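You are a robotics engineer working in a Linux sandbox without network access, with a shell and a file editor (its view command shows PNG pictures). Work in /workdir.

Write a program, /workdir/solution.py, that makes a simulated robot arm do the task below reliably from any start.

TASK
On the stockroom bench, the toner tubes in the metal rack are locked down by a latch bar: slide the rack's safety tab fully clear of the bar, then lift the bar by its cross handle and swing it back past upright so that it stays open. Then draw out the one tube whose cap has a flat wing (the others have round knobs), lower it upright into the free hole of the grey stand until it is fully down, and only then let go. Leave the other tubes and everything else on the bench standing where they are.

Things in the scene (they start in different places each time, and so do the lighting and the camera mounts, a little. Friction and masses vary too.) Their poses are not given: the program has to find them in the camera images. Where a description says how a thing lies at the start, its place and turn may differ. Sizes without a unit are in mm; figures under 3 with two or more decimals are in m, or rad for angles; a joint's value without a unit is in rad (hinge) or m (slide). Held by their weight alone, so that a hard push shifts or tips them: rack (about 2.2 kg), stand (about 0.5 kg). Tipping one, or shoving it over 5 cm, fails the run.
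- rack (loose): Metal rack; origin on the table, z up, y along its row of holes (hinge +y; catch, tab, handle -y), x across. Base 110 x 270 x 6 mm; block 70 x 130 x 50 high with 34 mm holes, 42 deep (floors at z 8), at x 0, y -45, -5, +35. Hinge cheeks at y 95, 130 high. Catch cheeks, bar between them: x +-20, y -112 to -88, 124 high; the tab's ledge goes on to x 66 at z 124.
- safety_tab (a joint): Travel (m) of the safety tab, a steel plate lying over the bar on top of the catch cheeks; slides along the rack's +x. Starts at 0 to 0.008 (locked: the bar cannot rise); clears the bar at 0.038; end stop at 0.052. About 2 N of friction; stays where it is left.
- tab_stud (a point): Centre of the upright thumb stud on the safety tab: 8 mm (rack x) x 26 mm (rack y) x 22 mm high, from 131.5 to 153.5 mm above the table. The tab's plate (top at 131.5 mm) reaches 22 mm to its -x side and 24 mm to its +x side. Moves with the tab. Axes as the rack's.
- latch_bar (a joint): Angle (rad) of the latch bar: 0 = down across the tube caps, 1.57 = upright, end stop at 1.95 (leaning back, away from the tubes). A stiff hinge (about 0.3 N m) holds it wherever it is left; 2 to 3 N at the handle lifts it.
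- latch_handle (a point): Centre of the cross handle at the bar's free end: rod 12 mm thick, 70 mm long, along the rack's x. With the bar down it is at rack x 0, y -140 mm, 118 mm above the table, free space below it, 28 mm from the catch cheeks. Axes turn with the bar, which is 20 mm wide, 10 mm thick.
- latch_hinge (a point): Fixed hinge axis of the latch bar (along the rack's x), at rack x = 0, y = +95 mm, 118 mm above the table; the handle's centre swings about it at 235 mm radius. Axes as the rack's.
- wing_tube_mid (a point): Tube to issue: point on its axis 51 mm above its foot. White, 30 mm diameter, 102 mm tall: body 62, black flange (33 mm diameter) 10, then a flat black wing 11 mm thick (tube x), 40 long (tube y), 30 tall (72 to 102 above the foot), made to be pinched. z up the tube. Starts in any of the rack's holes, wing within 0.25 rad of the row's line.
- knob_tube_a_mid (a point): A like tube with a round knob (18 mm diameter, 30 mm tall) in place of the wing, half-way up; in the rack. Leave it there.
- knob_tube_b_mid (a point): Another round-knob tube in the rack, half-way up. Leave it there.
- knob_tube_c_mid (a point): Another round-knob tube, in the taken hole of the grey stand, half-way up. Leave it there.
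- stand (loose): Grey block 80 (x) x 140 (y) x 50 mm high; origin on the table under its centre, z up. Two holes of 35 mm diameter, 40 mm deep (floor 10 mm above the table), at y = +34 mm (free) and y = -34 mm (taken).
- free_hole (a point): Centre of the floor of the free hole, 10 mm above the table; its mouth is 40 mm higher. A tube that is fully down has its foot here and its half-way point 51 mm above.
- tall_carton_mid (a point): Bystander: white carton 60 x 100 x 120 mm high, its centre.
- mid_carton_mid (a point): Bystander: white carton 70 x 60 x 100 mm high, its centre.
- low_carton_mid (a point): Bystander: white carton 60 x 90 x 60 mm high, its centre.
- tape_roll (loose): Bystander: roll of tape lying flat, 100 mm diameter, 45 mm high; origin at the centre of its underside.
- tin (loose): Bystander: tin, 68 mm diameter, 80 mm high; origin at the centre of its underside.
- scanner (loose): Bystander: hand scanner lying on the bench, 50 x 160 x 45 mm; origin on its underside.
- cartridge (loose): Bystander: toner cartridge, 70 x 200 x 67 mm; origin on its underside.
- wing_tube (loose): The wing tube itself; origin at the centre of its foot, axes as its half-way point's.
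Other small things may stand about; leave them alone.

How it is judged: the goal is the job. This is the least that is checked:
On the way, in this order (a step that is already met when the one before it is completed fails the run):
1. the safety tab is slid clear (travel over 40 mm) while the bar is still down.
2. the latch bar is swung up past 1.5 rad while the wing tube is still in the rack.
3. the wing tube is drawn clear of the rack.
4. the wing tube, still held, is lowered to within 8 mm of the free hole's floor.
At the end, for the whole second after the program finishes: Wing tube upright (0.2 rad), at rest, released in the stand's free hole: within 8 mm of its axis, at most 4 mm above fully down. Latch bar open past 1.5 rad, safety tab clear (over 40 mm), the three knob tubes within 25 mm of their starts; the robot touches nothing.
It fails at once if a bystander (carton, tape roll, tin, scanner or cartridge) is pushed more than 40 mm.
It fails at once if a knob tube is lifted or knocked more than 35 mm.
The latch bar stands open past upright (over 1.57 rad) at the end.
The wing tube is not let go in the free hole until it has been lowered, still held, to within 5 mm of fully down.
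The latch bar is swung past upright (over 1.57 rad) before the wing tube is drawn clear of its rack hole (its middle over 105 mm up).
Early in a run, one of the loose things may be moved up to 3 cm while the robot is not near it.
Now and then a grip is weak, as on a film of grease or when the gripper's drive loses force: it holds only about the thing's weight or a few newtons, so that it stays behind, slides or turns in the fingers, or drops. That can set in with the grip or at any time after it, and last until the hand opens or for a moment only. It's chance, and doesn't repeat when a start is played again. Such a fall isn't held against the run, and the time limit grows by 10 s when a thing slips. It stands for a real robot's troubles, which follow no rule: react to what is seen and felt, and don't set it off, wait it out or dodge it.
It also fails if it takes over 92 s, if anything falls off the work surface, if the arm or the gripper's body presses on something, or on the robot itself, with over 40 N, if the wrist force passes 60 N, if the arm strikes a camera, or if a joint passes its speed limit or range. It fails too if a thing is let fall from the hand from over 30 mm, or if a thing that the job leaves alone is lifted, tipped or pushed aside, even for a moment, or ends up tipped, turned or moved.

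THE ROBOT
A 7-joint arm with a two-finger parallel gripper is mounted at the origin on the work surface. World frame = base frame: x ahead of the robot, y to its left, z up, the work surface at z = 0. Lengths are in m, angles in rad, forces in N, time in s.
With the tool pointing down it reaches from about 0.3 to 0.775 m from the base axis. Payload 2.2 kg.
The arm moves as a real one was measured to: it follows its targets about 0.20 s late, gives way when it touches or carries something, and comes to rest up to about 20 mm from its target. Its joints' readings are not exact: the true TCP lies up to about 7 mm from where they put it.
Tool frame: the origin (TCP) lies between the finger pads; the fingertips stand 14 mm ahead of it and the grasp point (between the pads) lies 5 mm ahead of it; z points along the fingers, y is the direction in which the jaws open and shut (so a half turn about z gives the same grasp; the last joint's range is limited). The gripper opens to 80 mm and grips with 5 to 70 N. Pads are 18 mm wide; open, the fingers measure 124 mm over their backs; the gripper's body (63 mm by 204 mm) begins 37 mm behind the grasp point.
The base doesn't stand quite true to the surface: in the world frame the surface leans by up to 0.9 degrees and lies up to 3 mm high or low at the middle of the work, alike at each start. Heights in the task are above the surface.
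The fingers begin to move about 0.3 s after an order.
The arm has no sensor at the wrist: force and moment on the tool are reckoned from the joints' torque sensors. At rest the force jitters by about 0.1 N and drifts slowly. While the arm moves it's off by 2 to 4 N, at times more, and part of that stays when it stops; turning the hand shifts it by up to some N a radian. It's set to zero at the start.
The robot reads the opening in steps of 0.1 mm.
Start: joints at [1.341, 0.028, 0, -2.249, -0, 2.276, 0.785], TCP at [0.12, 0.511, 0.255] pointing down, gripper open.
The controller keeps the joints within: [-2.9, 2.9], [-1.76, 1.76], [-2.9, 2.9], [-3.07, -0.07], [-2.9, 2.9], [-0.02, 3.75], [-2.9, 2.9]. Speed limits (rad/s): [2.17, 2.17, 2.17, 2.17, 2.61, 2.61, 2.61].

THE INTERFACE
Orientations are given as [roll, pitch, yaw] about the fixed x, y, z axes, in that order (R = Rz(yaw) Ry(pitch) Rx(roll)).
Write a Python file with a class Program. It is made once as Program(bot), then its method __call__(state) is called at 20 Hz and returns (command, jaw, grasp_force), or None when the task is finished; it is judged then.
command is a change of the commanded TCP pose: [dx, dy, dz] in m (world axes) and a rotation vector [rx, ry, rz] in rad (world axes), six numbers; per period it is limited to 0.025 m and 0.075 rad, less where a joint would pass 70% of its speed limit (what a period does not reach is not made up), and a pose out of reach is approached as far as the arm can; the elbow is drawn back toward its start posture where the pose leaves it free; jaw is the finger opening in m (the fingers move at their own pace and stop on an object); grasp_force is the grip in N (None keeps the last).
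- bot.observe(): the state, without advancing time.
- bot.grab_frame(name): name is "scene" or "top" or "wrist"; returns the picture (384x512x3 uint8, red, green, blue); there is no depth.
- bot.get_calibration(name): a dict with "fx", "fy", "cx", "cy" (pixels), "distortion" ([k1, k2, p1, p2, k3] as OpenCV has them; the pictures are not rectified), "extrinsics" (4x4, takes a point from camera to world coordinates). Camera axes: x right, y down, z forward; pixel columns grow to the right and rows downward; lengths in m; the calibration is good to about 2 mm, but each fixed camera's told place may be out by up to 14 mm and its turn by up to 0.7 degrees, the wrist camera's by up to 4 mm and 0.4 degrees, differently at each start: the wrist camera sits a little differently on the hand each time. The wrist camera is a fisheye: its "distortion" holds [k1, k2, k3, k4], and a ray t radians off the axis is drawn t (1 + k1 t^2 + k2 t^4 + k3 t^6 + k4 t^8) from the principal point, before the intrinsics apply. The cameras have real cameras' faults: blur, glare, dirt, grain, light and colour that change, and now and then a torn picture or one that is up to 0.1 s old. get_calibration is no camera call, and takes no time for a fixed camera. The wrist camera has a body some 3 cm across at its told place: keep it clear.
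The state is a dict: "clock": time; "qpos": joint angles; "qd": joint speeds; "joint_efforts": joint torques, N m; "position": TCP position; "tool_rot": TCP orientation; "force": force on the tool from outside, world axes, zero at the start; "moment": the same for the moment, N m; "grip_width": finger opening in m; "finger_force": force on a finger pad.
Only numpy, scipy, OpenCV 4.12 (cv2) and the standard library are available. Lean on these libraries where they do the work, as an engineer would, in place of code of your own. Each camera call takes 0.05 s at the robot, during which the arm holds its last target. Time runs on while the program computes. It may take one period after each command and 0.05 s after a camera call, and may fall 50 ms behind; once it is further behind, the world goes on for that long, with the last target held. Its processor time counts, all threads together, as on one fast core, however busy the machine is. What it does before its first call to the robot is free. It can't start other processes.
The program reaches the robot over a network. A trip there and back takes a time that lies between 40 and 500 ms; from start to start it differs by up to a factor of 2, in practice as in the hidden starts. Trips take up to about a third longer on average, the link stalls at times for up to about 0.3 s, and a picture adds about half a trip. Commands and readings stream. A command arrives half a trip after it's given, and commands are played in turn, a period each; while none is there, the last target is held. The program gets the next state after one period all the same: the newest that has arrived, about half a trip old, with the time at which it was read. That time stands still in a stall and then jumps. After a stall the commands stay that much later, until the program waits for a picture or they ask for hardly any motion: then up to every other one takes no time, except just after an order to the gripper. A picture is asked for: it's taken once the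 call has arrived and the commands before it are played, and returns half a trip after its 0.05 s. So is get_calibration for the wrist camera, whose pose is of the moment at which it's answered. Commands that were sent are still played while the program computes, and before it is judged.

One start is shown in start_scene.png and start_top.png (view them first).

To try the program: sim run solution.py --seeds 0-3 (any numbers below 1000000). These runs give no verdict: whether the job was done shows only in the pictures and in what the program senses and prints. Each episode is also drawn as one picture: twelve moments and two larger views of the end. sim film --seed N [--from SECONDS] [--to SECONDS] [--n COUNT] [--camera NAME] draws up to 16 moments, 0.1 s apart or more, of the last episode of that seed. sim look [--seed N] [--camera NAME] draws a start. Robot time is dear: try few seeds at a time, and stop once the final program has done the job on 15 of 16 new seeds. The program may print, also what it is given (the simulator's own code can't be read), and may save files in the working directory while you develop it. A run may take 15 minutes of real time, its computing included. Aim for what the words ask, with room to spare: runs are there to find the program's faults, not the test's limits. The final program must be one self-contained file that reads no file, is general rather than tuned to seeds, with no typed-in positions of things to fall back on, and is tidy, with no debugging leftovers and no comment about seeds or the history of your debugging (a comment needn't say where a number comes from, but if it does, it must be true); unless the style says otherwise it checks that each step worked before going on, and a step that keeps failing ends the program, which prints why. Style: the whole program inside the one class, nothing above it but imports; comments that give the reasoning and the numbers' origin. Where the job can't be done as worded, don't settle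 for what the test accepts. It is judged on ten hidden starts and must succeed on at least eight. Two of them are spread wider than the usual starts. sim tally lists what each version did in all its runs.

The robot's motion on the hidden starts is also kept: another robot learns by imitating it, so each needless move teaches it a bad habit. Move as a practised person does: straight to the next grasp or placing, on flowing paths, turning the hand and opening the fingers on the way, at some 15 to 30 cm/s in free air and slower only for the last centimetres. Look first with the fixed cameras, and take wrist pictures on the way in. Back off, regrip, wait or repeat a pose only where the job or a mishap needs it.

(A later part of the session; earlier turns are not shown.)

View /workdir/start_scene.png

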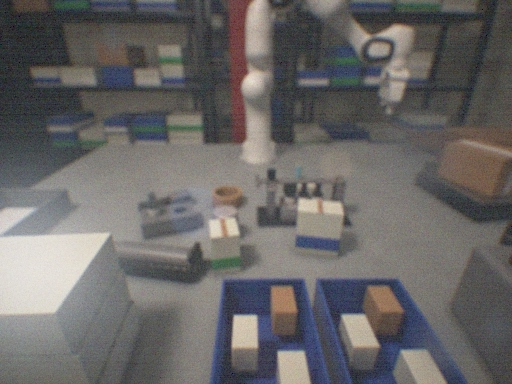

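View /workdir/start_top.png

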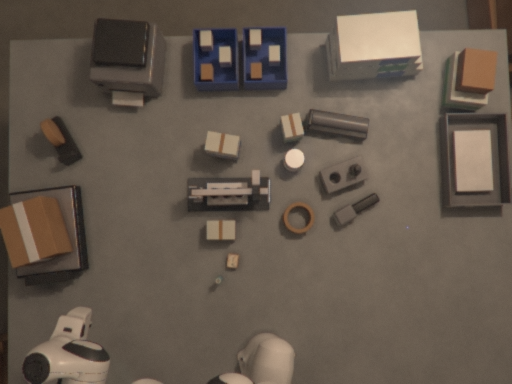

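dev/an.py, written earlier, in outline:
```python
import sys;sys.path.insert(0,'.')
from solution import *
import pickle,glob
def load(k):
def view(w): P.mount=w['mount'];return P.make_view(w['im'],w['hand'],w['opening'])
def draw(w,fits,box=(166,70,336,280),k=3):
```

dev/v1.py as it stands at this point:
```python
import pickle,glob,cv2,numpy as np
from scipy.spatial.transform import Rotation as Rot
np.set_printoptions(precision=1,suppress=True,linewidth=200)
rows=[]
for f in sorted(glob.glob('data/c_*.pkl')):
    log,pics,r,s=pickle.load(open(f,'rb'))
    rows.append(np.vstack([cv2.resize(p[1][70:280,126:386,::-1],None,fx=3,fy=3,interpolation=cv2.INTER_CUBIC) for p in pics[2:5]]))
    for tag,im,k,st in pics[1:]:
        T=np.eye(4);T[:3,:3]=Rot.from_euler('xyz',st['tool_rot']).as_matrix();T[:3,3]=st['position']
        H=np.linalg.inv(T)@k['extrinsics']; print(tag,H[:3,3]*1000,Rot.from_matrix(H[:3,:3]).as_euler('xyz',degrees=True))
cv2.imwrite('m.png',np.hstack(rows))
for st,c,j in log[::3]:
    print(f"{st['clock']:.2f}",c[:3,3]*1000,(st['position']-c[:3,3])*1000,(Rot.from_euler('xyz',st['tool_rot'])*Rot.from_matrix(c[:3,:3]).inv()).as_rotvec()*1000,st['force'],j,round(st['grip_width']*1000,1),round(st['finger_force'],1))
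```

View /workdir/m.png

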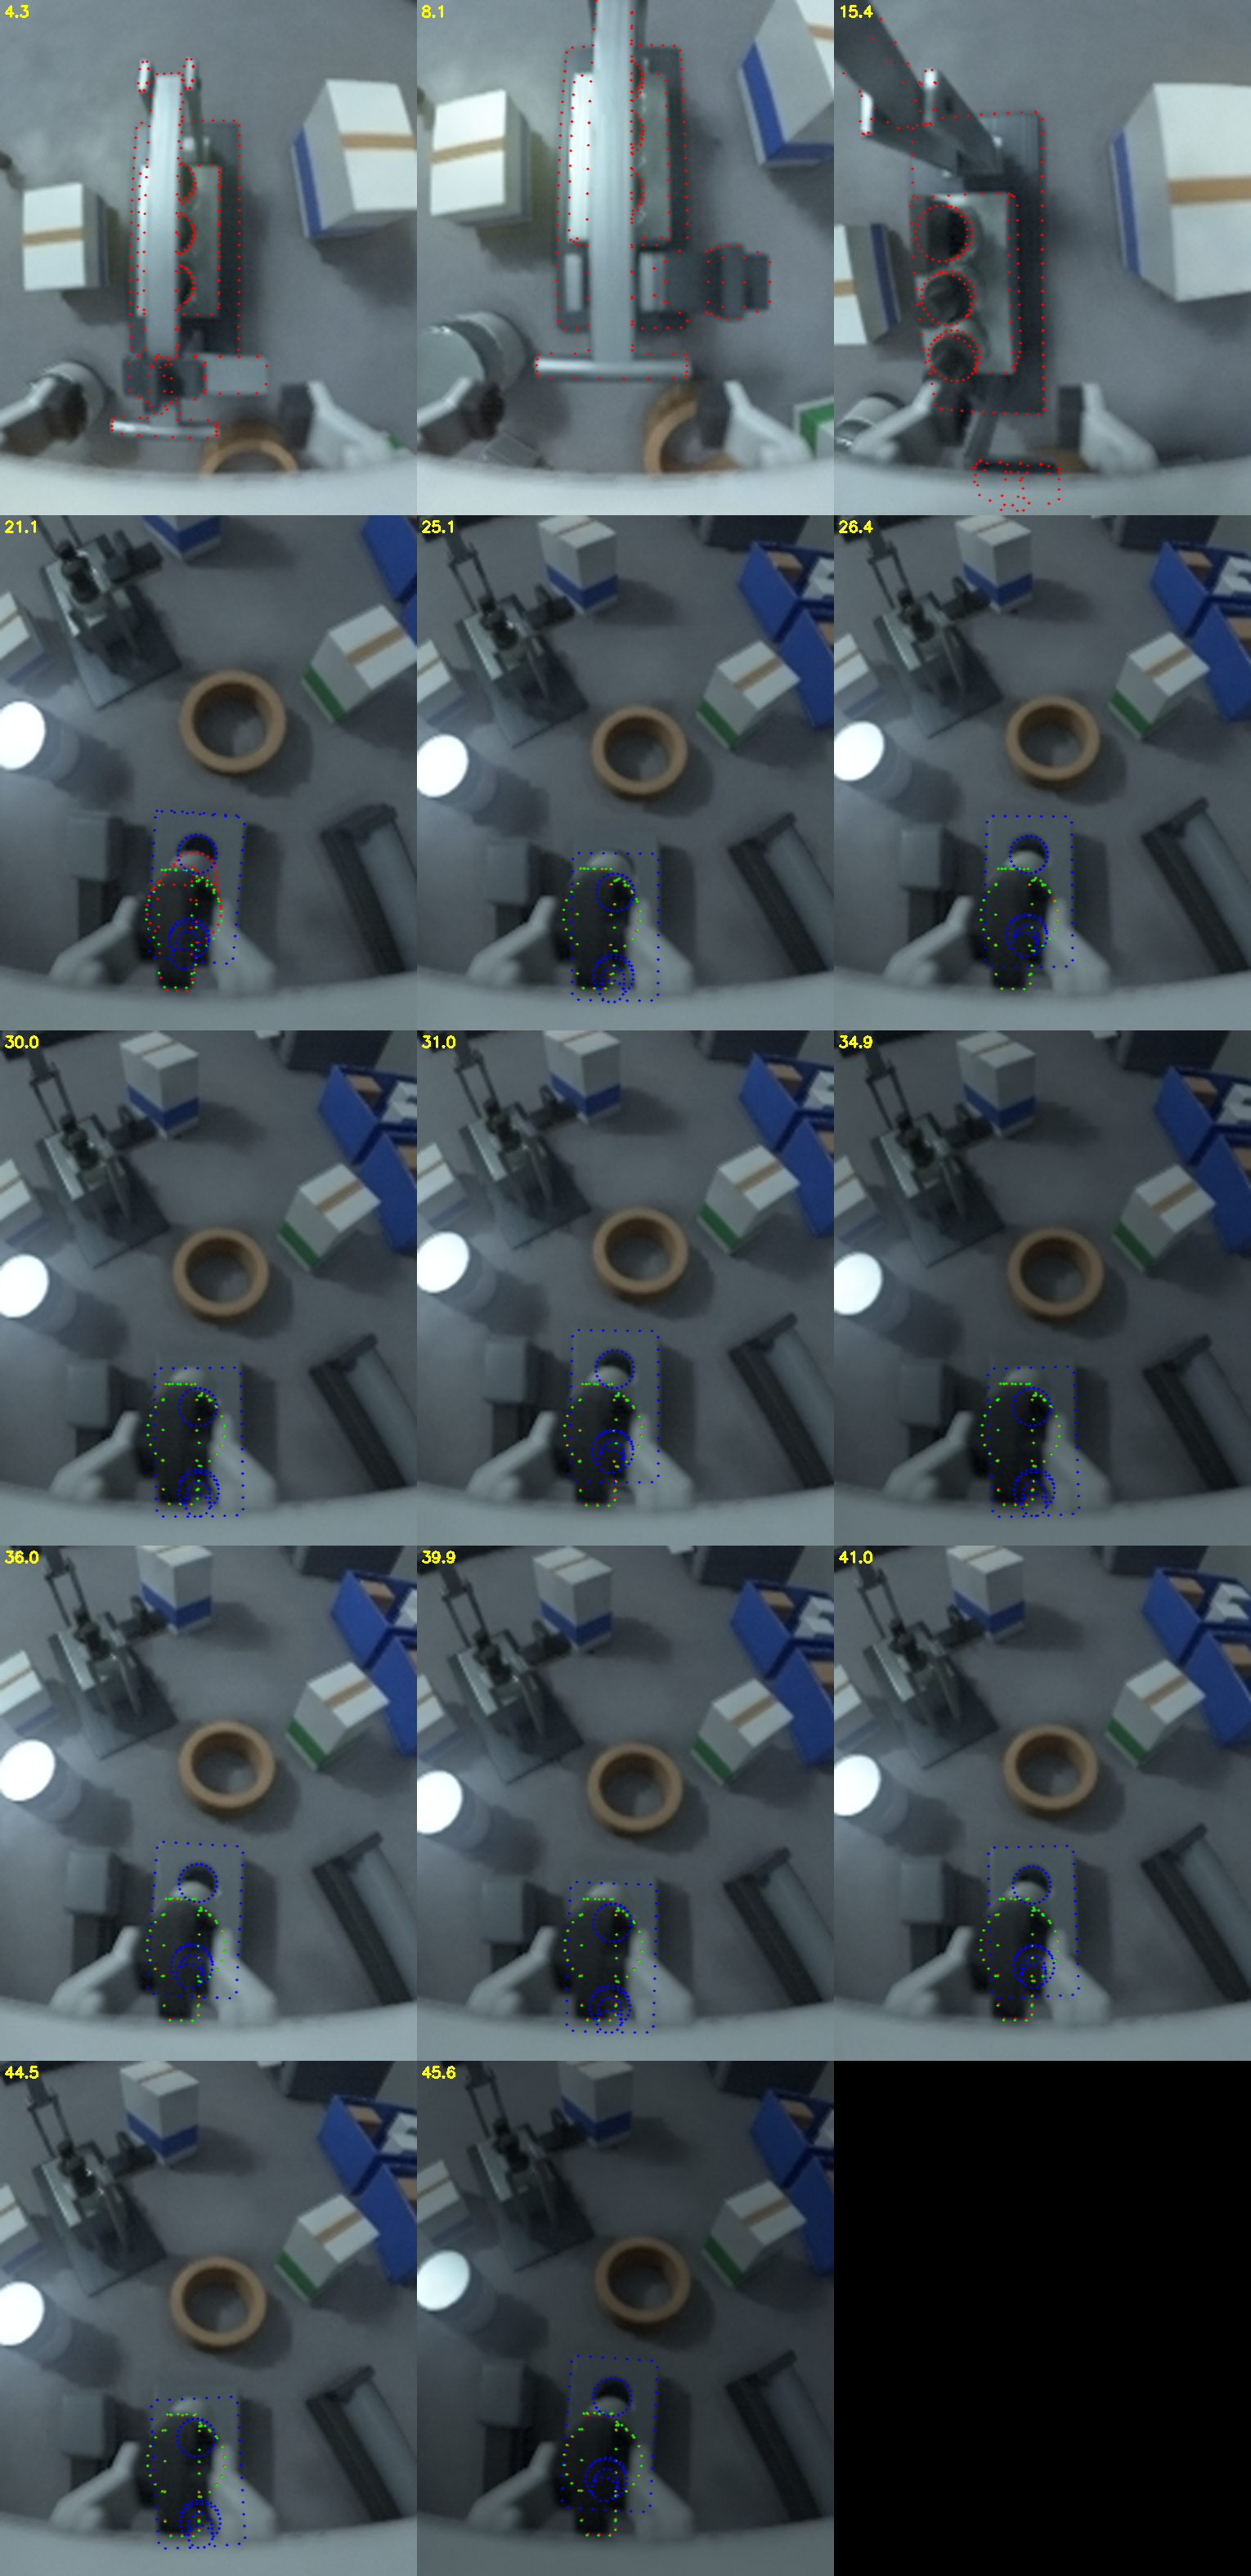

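```bash
cd /workdir; cat > dev/a2.py <<'E'
from an import *
d=load('887_233');tile([draw(d['views'][3],[],(186,130,306,270),4)]+[draw(w,w['fits'][::2],(186,140,306,280),4) for w in d['views'][4:9]],3)
d=load('887_47')
for l in d['log']:
    st=l['st']
    if 21.5<st['clock']<23.7: print(f"{st['clock']:.2f}",P.local(l['stand'],P.put(l['hand'],l['tip'])),l['err']*[1,1,1,1e3,1e3,1e3],(P.gap(l['sent'],l['goal'])*[1,1,1,1e3,1e3,1e3]),(st['qd']*1e3).astype(int))
E
python3 dev/a2.py
```

View /workdir/m.png

```text
21.54 [  4.5  15.3 118.1] [-3.2  1.4  0.5 -0.3 -4.5  0. ] [ -2.3  -1.1   9.8 -21.9 -19.5   5.5] [-140   -5  173 -140  224   94  -98]
21.59 [  3.5  18.7 115.7] [-2.8 -0.5 -0.3  2.6 -5.9 -1.8] [ -2.3  -2.2   9.2 -18.3 -21.5   3.9] [-176   -1  176 -174  352   86 -195]
21.64 [  2.1  22.3 112.7] [-2.  -2.4 -1.1  3.4 -6.3 -3.3] [ -2.   -3.4   8.2 -12.8 -24.2   1.3] [-222    0  179 -206  468   78 -292]
21.69 [  0.2  25.7 109.4] [-0.7 -4.  -1.9  1.5 -5.4 -3.9] [ -1.3  -4.7   7.1  -7.3 -27.   -1.5] [-270    6  183 -223  540   62 -368]
21.74 [ -1.7  28.4 105.8] [ 0.8 -5.1 -2.4 -3.  -3.  -3.3] [ -0.2  -5.8   6.2  -3.3 -29.2  -3.9] [-307   34  183 -206  556   49 -412]
21.79 [ -3.5  29.9 101.6] [ 2.6 -5.2 -2.4 -8.4 -0.1 -1.8] [  1.1  -6.4   5.7  -1.4 -30.4  -5.5] [-325   81  177 -166  516   46 -414]
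21.84 [-4.9 30.3 97.1] [  4.2  -4.2  -1.8 -12.6   2.5  -0.1] [  2.6  -6.3   5.7  -1.1 -30.9  -6.4] [-320  128  167 -117  436   56 -383]
21.89 [-5.8 29.6 92.2] [  5.6  -2.2  -0.8 -13.6   3.8   1.3] [  4.2  -5.3   6.2  -1.6 -31.   -7. ] [-292  167  155  -60  331   69 -324]
21.94 [-6.2 28.4 87.1] [  6.    0.4   0.2 -11.2   3.5   2. ] [  5.1  -3.7   6.6  -2.3 -31.   -7.3] [-251  196  139  -10  230   88 -250]
21.99 [-6.1 27.1 82. ] [ 6.   3.   0.6 -6.8  2.1  2.2] [  5.8  -1.7   6.6  -3.  -31.   -7.6] [-198  194  134    0  152  122 -180]
22.04 [-5.9 26.4 77. ] [ 6.   4.6  0.6 -2.8  0.7  2.6] [  6.5   0.    6.2  -3.6 -31.   -7.7] [-144  181  132   -2   93  143 -116]
22.09 [-5.6 26.5 72.4] [ 6.   5.1  0.4 -0.3 -0.5  3. ] [  7.2   1.2   5.5  -4.4 -31.   -7.7] [-95 163 130   0  55 155 -62]
22.14 [-5.1 27.8 68.4] [ 6.   4.3  0.2  1.2 -1.2  3.1] [  7.8   1.4   4.9  -5.2 -30.8  -7.7] [-53 141 129   1  31 158 -16]
22.19 [-4.3 29.8 65. ] [ 5.3  2.7  0.1  2.3 -1.4  2.6] [  7.9   0.9   4.5  -6.  -30.5  -7.6] [-21 119 128   0  17 158   0]
22.24 [-3.4 32.4 62.2] [ 3.7  0.6  0.   3.4 -0.9  1.2] [  7.4  -0.2   4.2  -6.9 -30.1  -7.5] [ -1  98 121  -1   6 148   0]
22.29 [-2.4 35.2 59.9] [ 2.  -1.8 -0.   4.5  0.  -1.1] [  6.7  -1.7   4.1  -7.7 -29.6  -7.4] [  0  78 114   0   0 132   0]
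22.34 [-1.5 37.6 58.2] [ 0.5 -3.9 -0.   5.4  1.3 -3.3] [  5.9  -3.5   4.1  -7.8 -28.7  -7.2] [  0  57  95   1   0 106   0]
22.39 [-0.8 39.5 57.1] [-0.7 -5.5 -0.   6.   2.5 -4.8] [  5.   -5.2   4.1  -6.7 -28.   -7.1] [-11  39  73   0   0  75   0]
22.44 [-0.2 40.5 56.4] [-1.5 -6.  -0.   6.2  3.5 -5.3] [  4.3  -6.2   4.3  -5.3 -27.2  -6.9] [-34  22  58   2   0  46   1]
22.49 [ 0.  40.6 56.1] [-1.8 -6.   0.1  6.   4.3 -4.8] [  3.9  -6.9   4.5  -3.8 -26.4  -6.5] [-57   9  46   0   0  16   0]
22.54 [ 0.  39.8 56.1] [-1.6 -5.6  0.   5.2  4.8 -3. ] [  3.8  -7.4   4.6  -2.2 -25.5  -6.1] [-83  -1  42   0   0   2   0]
22.59 [-0.1 38.3 56.2] [-1.1 -4.2 -0.   4.4  5.2 -0.2] [  3.9  -7.    4.8  -0.7 -24.6  -5.4] [-106    2   43    0   -2   -1    0]
22.64 [-0.1 36.4 56.3] [-0.5 -2.4 -0.   3.5  5.8  3.4] [  4.1  -6.2   5.    0.8 -23.6  -4.5] [-117   -2   47    0    0    1    0]
22.69 [-0.3 34.5 56.5] [ 0.1 -0.5 -0.1  2.5  6.4  7.1] [  4.5  -5.1   5.    2.2 -22.7  -3.4] [-119    2   51    1    0    0    0]
22.74 [-0.3 32.9 56.6] [ 0.6  1.  -0.5  1.4  7.1 10.4] [  5.   -4.1   4.9   2.6 -22.1  -2.6] [-111    1   60   -1    0    0   -1]
22.79 [-0.4 31.8 56.8] [ 1.   2.1 -0.7  0.2  7.9 12.8] [  5.6  -3.3   4.6   1.2 -22.5  -2.5] [-96  -1  68   0   2   2   0]
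22.84 [-0.3 31.4 57. ] [ 1.   2.4 -0.9 -1.2  8.8 14.1] [  6.2  -3.1   4.2  -2.9 -24.1  -3.6] [-80  -1  74  -1   0   0   0]
22.89 [-0.2 31.8 57.2] [ 0.8  2.1 -0.9 -2.7  9.7 14.2] [  6.5  -3.2   4.   -6.3 -25.2  -4.3] [-59   1  76   0   1   0   0]
22.94 [-0.  32.8 57.4] [ 0.3  1.2 -0.5 -4.2 10.6 13.4] [  6.5  -3.7   4.4  -6.3 -24.6  -3.4] [-40   2  75   0   1   0   0]
22.99 [ 0.1 34.2 57.4] [-0.2 -0.2  0.  -5.9 11.2 11.7] [  6.3  -4.6   4.9  -6.5 -24.   -2.6] [-24   9  69  -1   0   0  -1]
23.04 [ 0.2 35.8 57.3] [-0.7 -1.7  0.  -7.4 11.5  9.9] [  6.   -5.7   5.1  -6.8 -23.3  -1.9] [-13  17  59  -2   0  11   2]
23.09 [ 0.4 37.2 56.7] [-1.3 -2.9  0.  -8.  11.9  8.4] [  5.7  -6.9   5.2  -7.2 -22.7  -1.3] [-11  27  54   0 -13  38   0]
23.14 [ 0.6 38.  55.9] [-1.6 -3.7  0.  -7.8 11.9  7. ] [  5.5  -7.9   5.4  -7.5 -22.   -0.7] [-20  38  50   0 -25  40   0]
23.19 [ 0.5 38.3 54.7] [-1.6 -4.   0.  -7.4 11.3  5.9] [  5.4  -8.7   5.6  -7.8 -21.4  -0.2] [-32  46  47  -1 -37  41   0]
23.24 [ 0.2 38.1 53.3] [-1.3 -3.9  0.  -6.8 10.2  5.4] [  5.7  -9.1   5.7  -8.1 -20.9   0.2] [-47  54  42   0 -43  42   0]
23.29 [-0.2 37.4 51.6] [-0.7 -3.3  0.  -6.2  8.7  5.5] [  6.2  -9.3   5.8  -8.4 -20.4   0.7] [-59  63  41   0 -47  43   0]
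23.34 [-0.7 36.3 49.6] [ 0.1 -2.4  0.  -5.8  6.9  6.2] [  6.9  -9.2   5.9  -8.7 -20.1   1.2] [-67  73  39   5 -46  44  -1]
23.39 [-1.2 35.  47.5] [ 0.9 -1.3  0.  -5.4  5.2  7.1] [  7.8  -8.8   5.9  -9.  -20.    1.7] [-71  85  43  12 -42  48 -11]
23.44 [-1.  33.9 45.9] [ 1.  -0.2 -0.  -5.8  5.   8.4] [  8.3  -8.3   6.   -9.3 -19.8   2.3] [-81  63  58  65  -6   0  -6]
23.49 [-0.2 33.2 45.5] [ 0.4  0.8 -0.  -6.6  6.   9.4] [  8.3  -7.8   6.   -9.7 -19.7   3. ] [-72  55  55  59 -29  -1   0]
23.54 [ 0.6 32.4 45. ] [-0.2  1.7 -0.  -6.5  6.9 10. ] [  8.2  -7.1   6.  -10.1 -19.4   3.7] [-64  54  54  56 -21  13   0]
23.59 [ 1.3 32.  44.7] [0. 0. 0. 0. 0. 0.] [  7.3  -7.6   3.6  -9.2 -17.9   4.4] [-56  39  55  46 -26  -3   0]
23.64 [ 1.8 31.9 44.5] [-0.4  0.3  0.2 -0.3  0.5 -0.6] [  5.9  -7.    6.3  -4.7 -16.    6.3] [-54  23  53  24 -30   0   0]
23.69 [ 1.9 31.8 44.4] [-0.5  0.4  0.3 -0.7  0.8 -1.3] [  3.4  -5.9   9.8   2.6 -10.3   7.9] [-52  12  54   9 -25   0   0]
```

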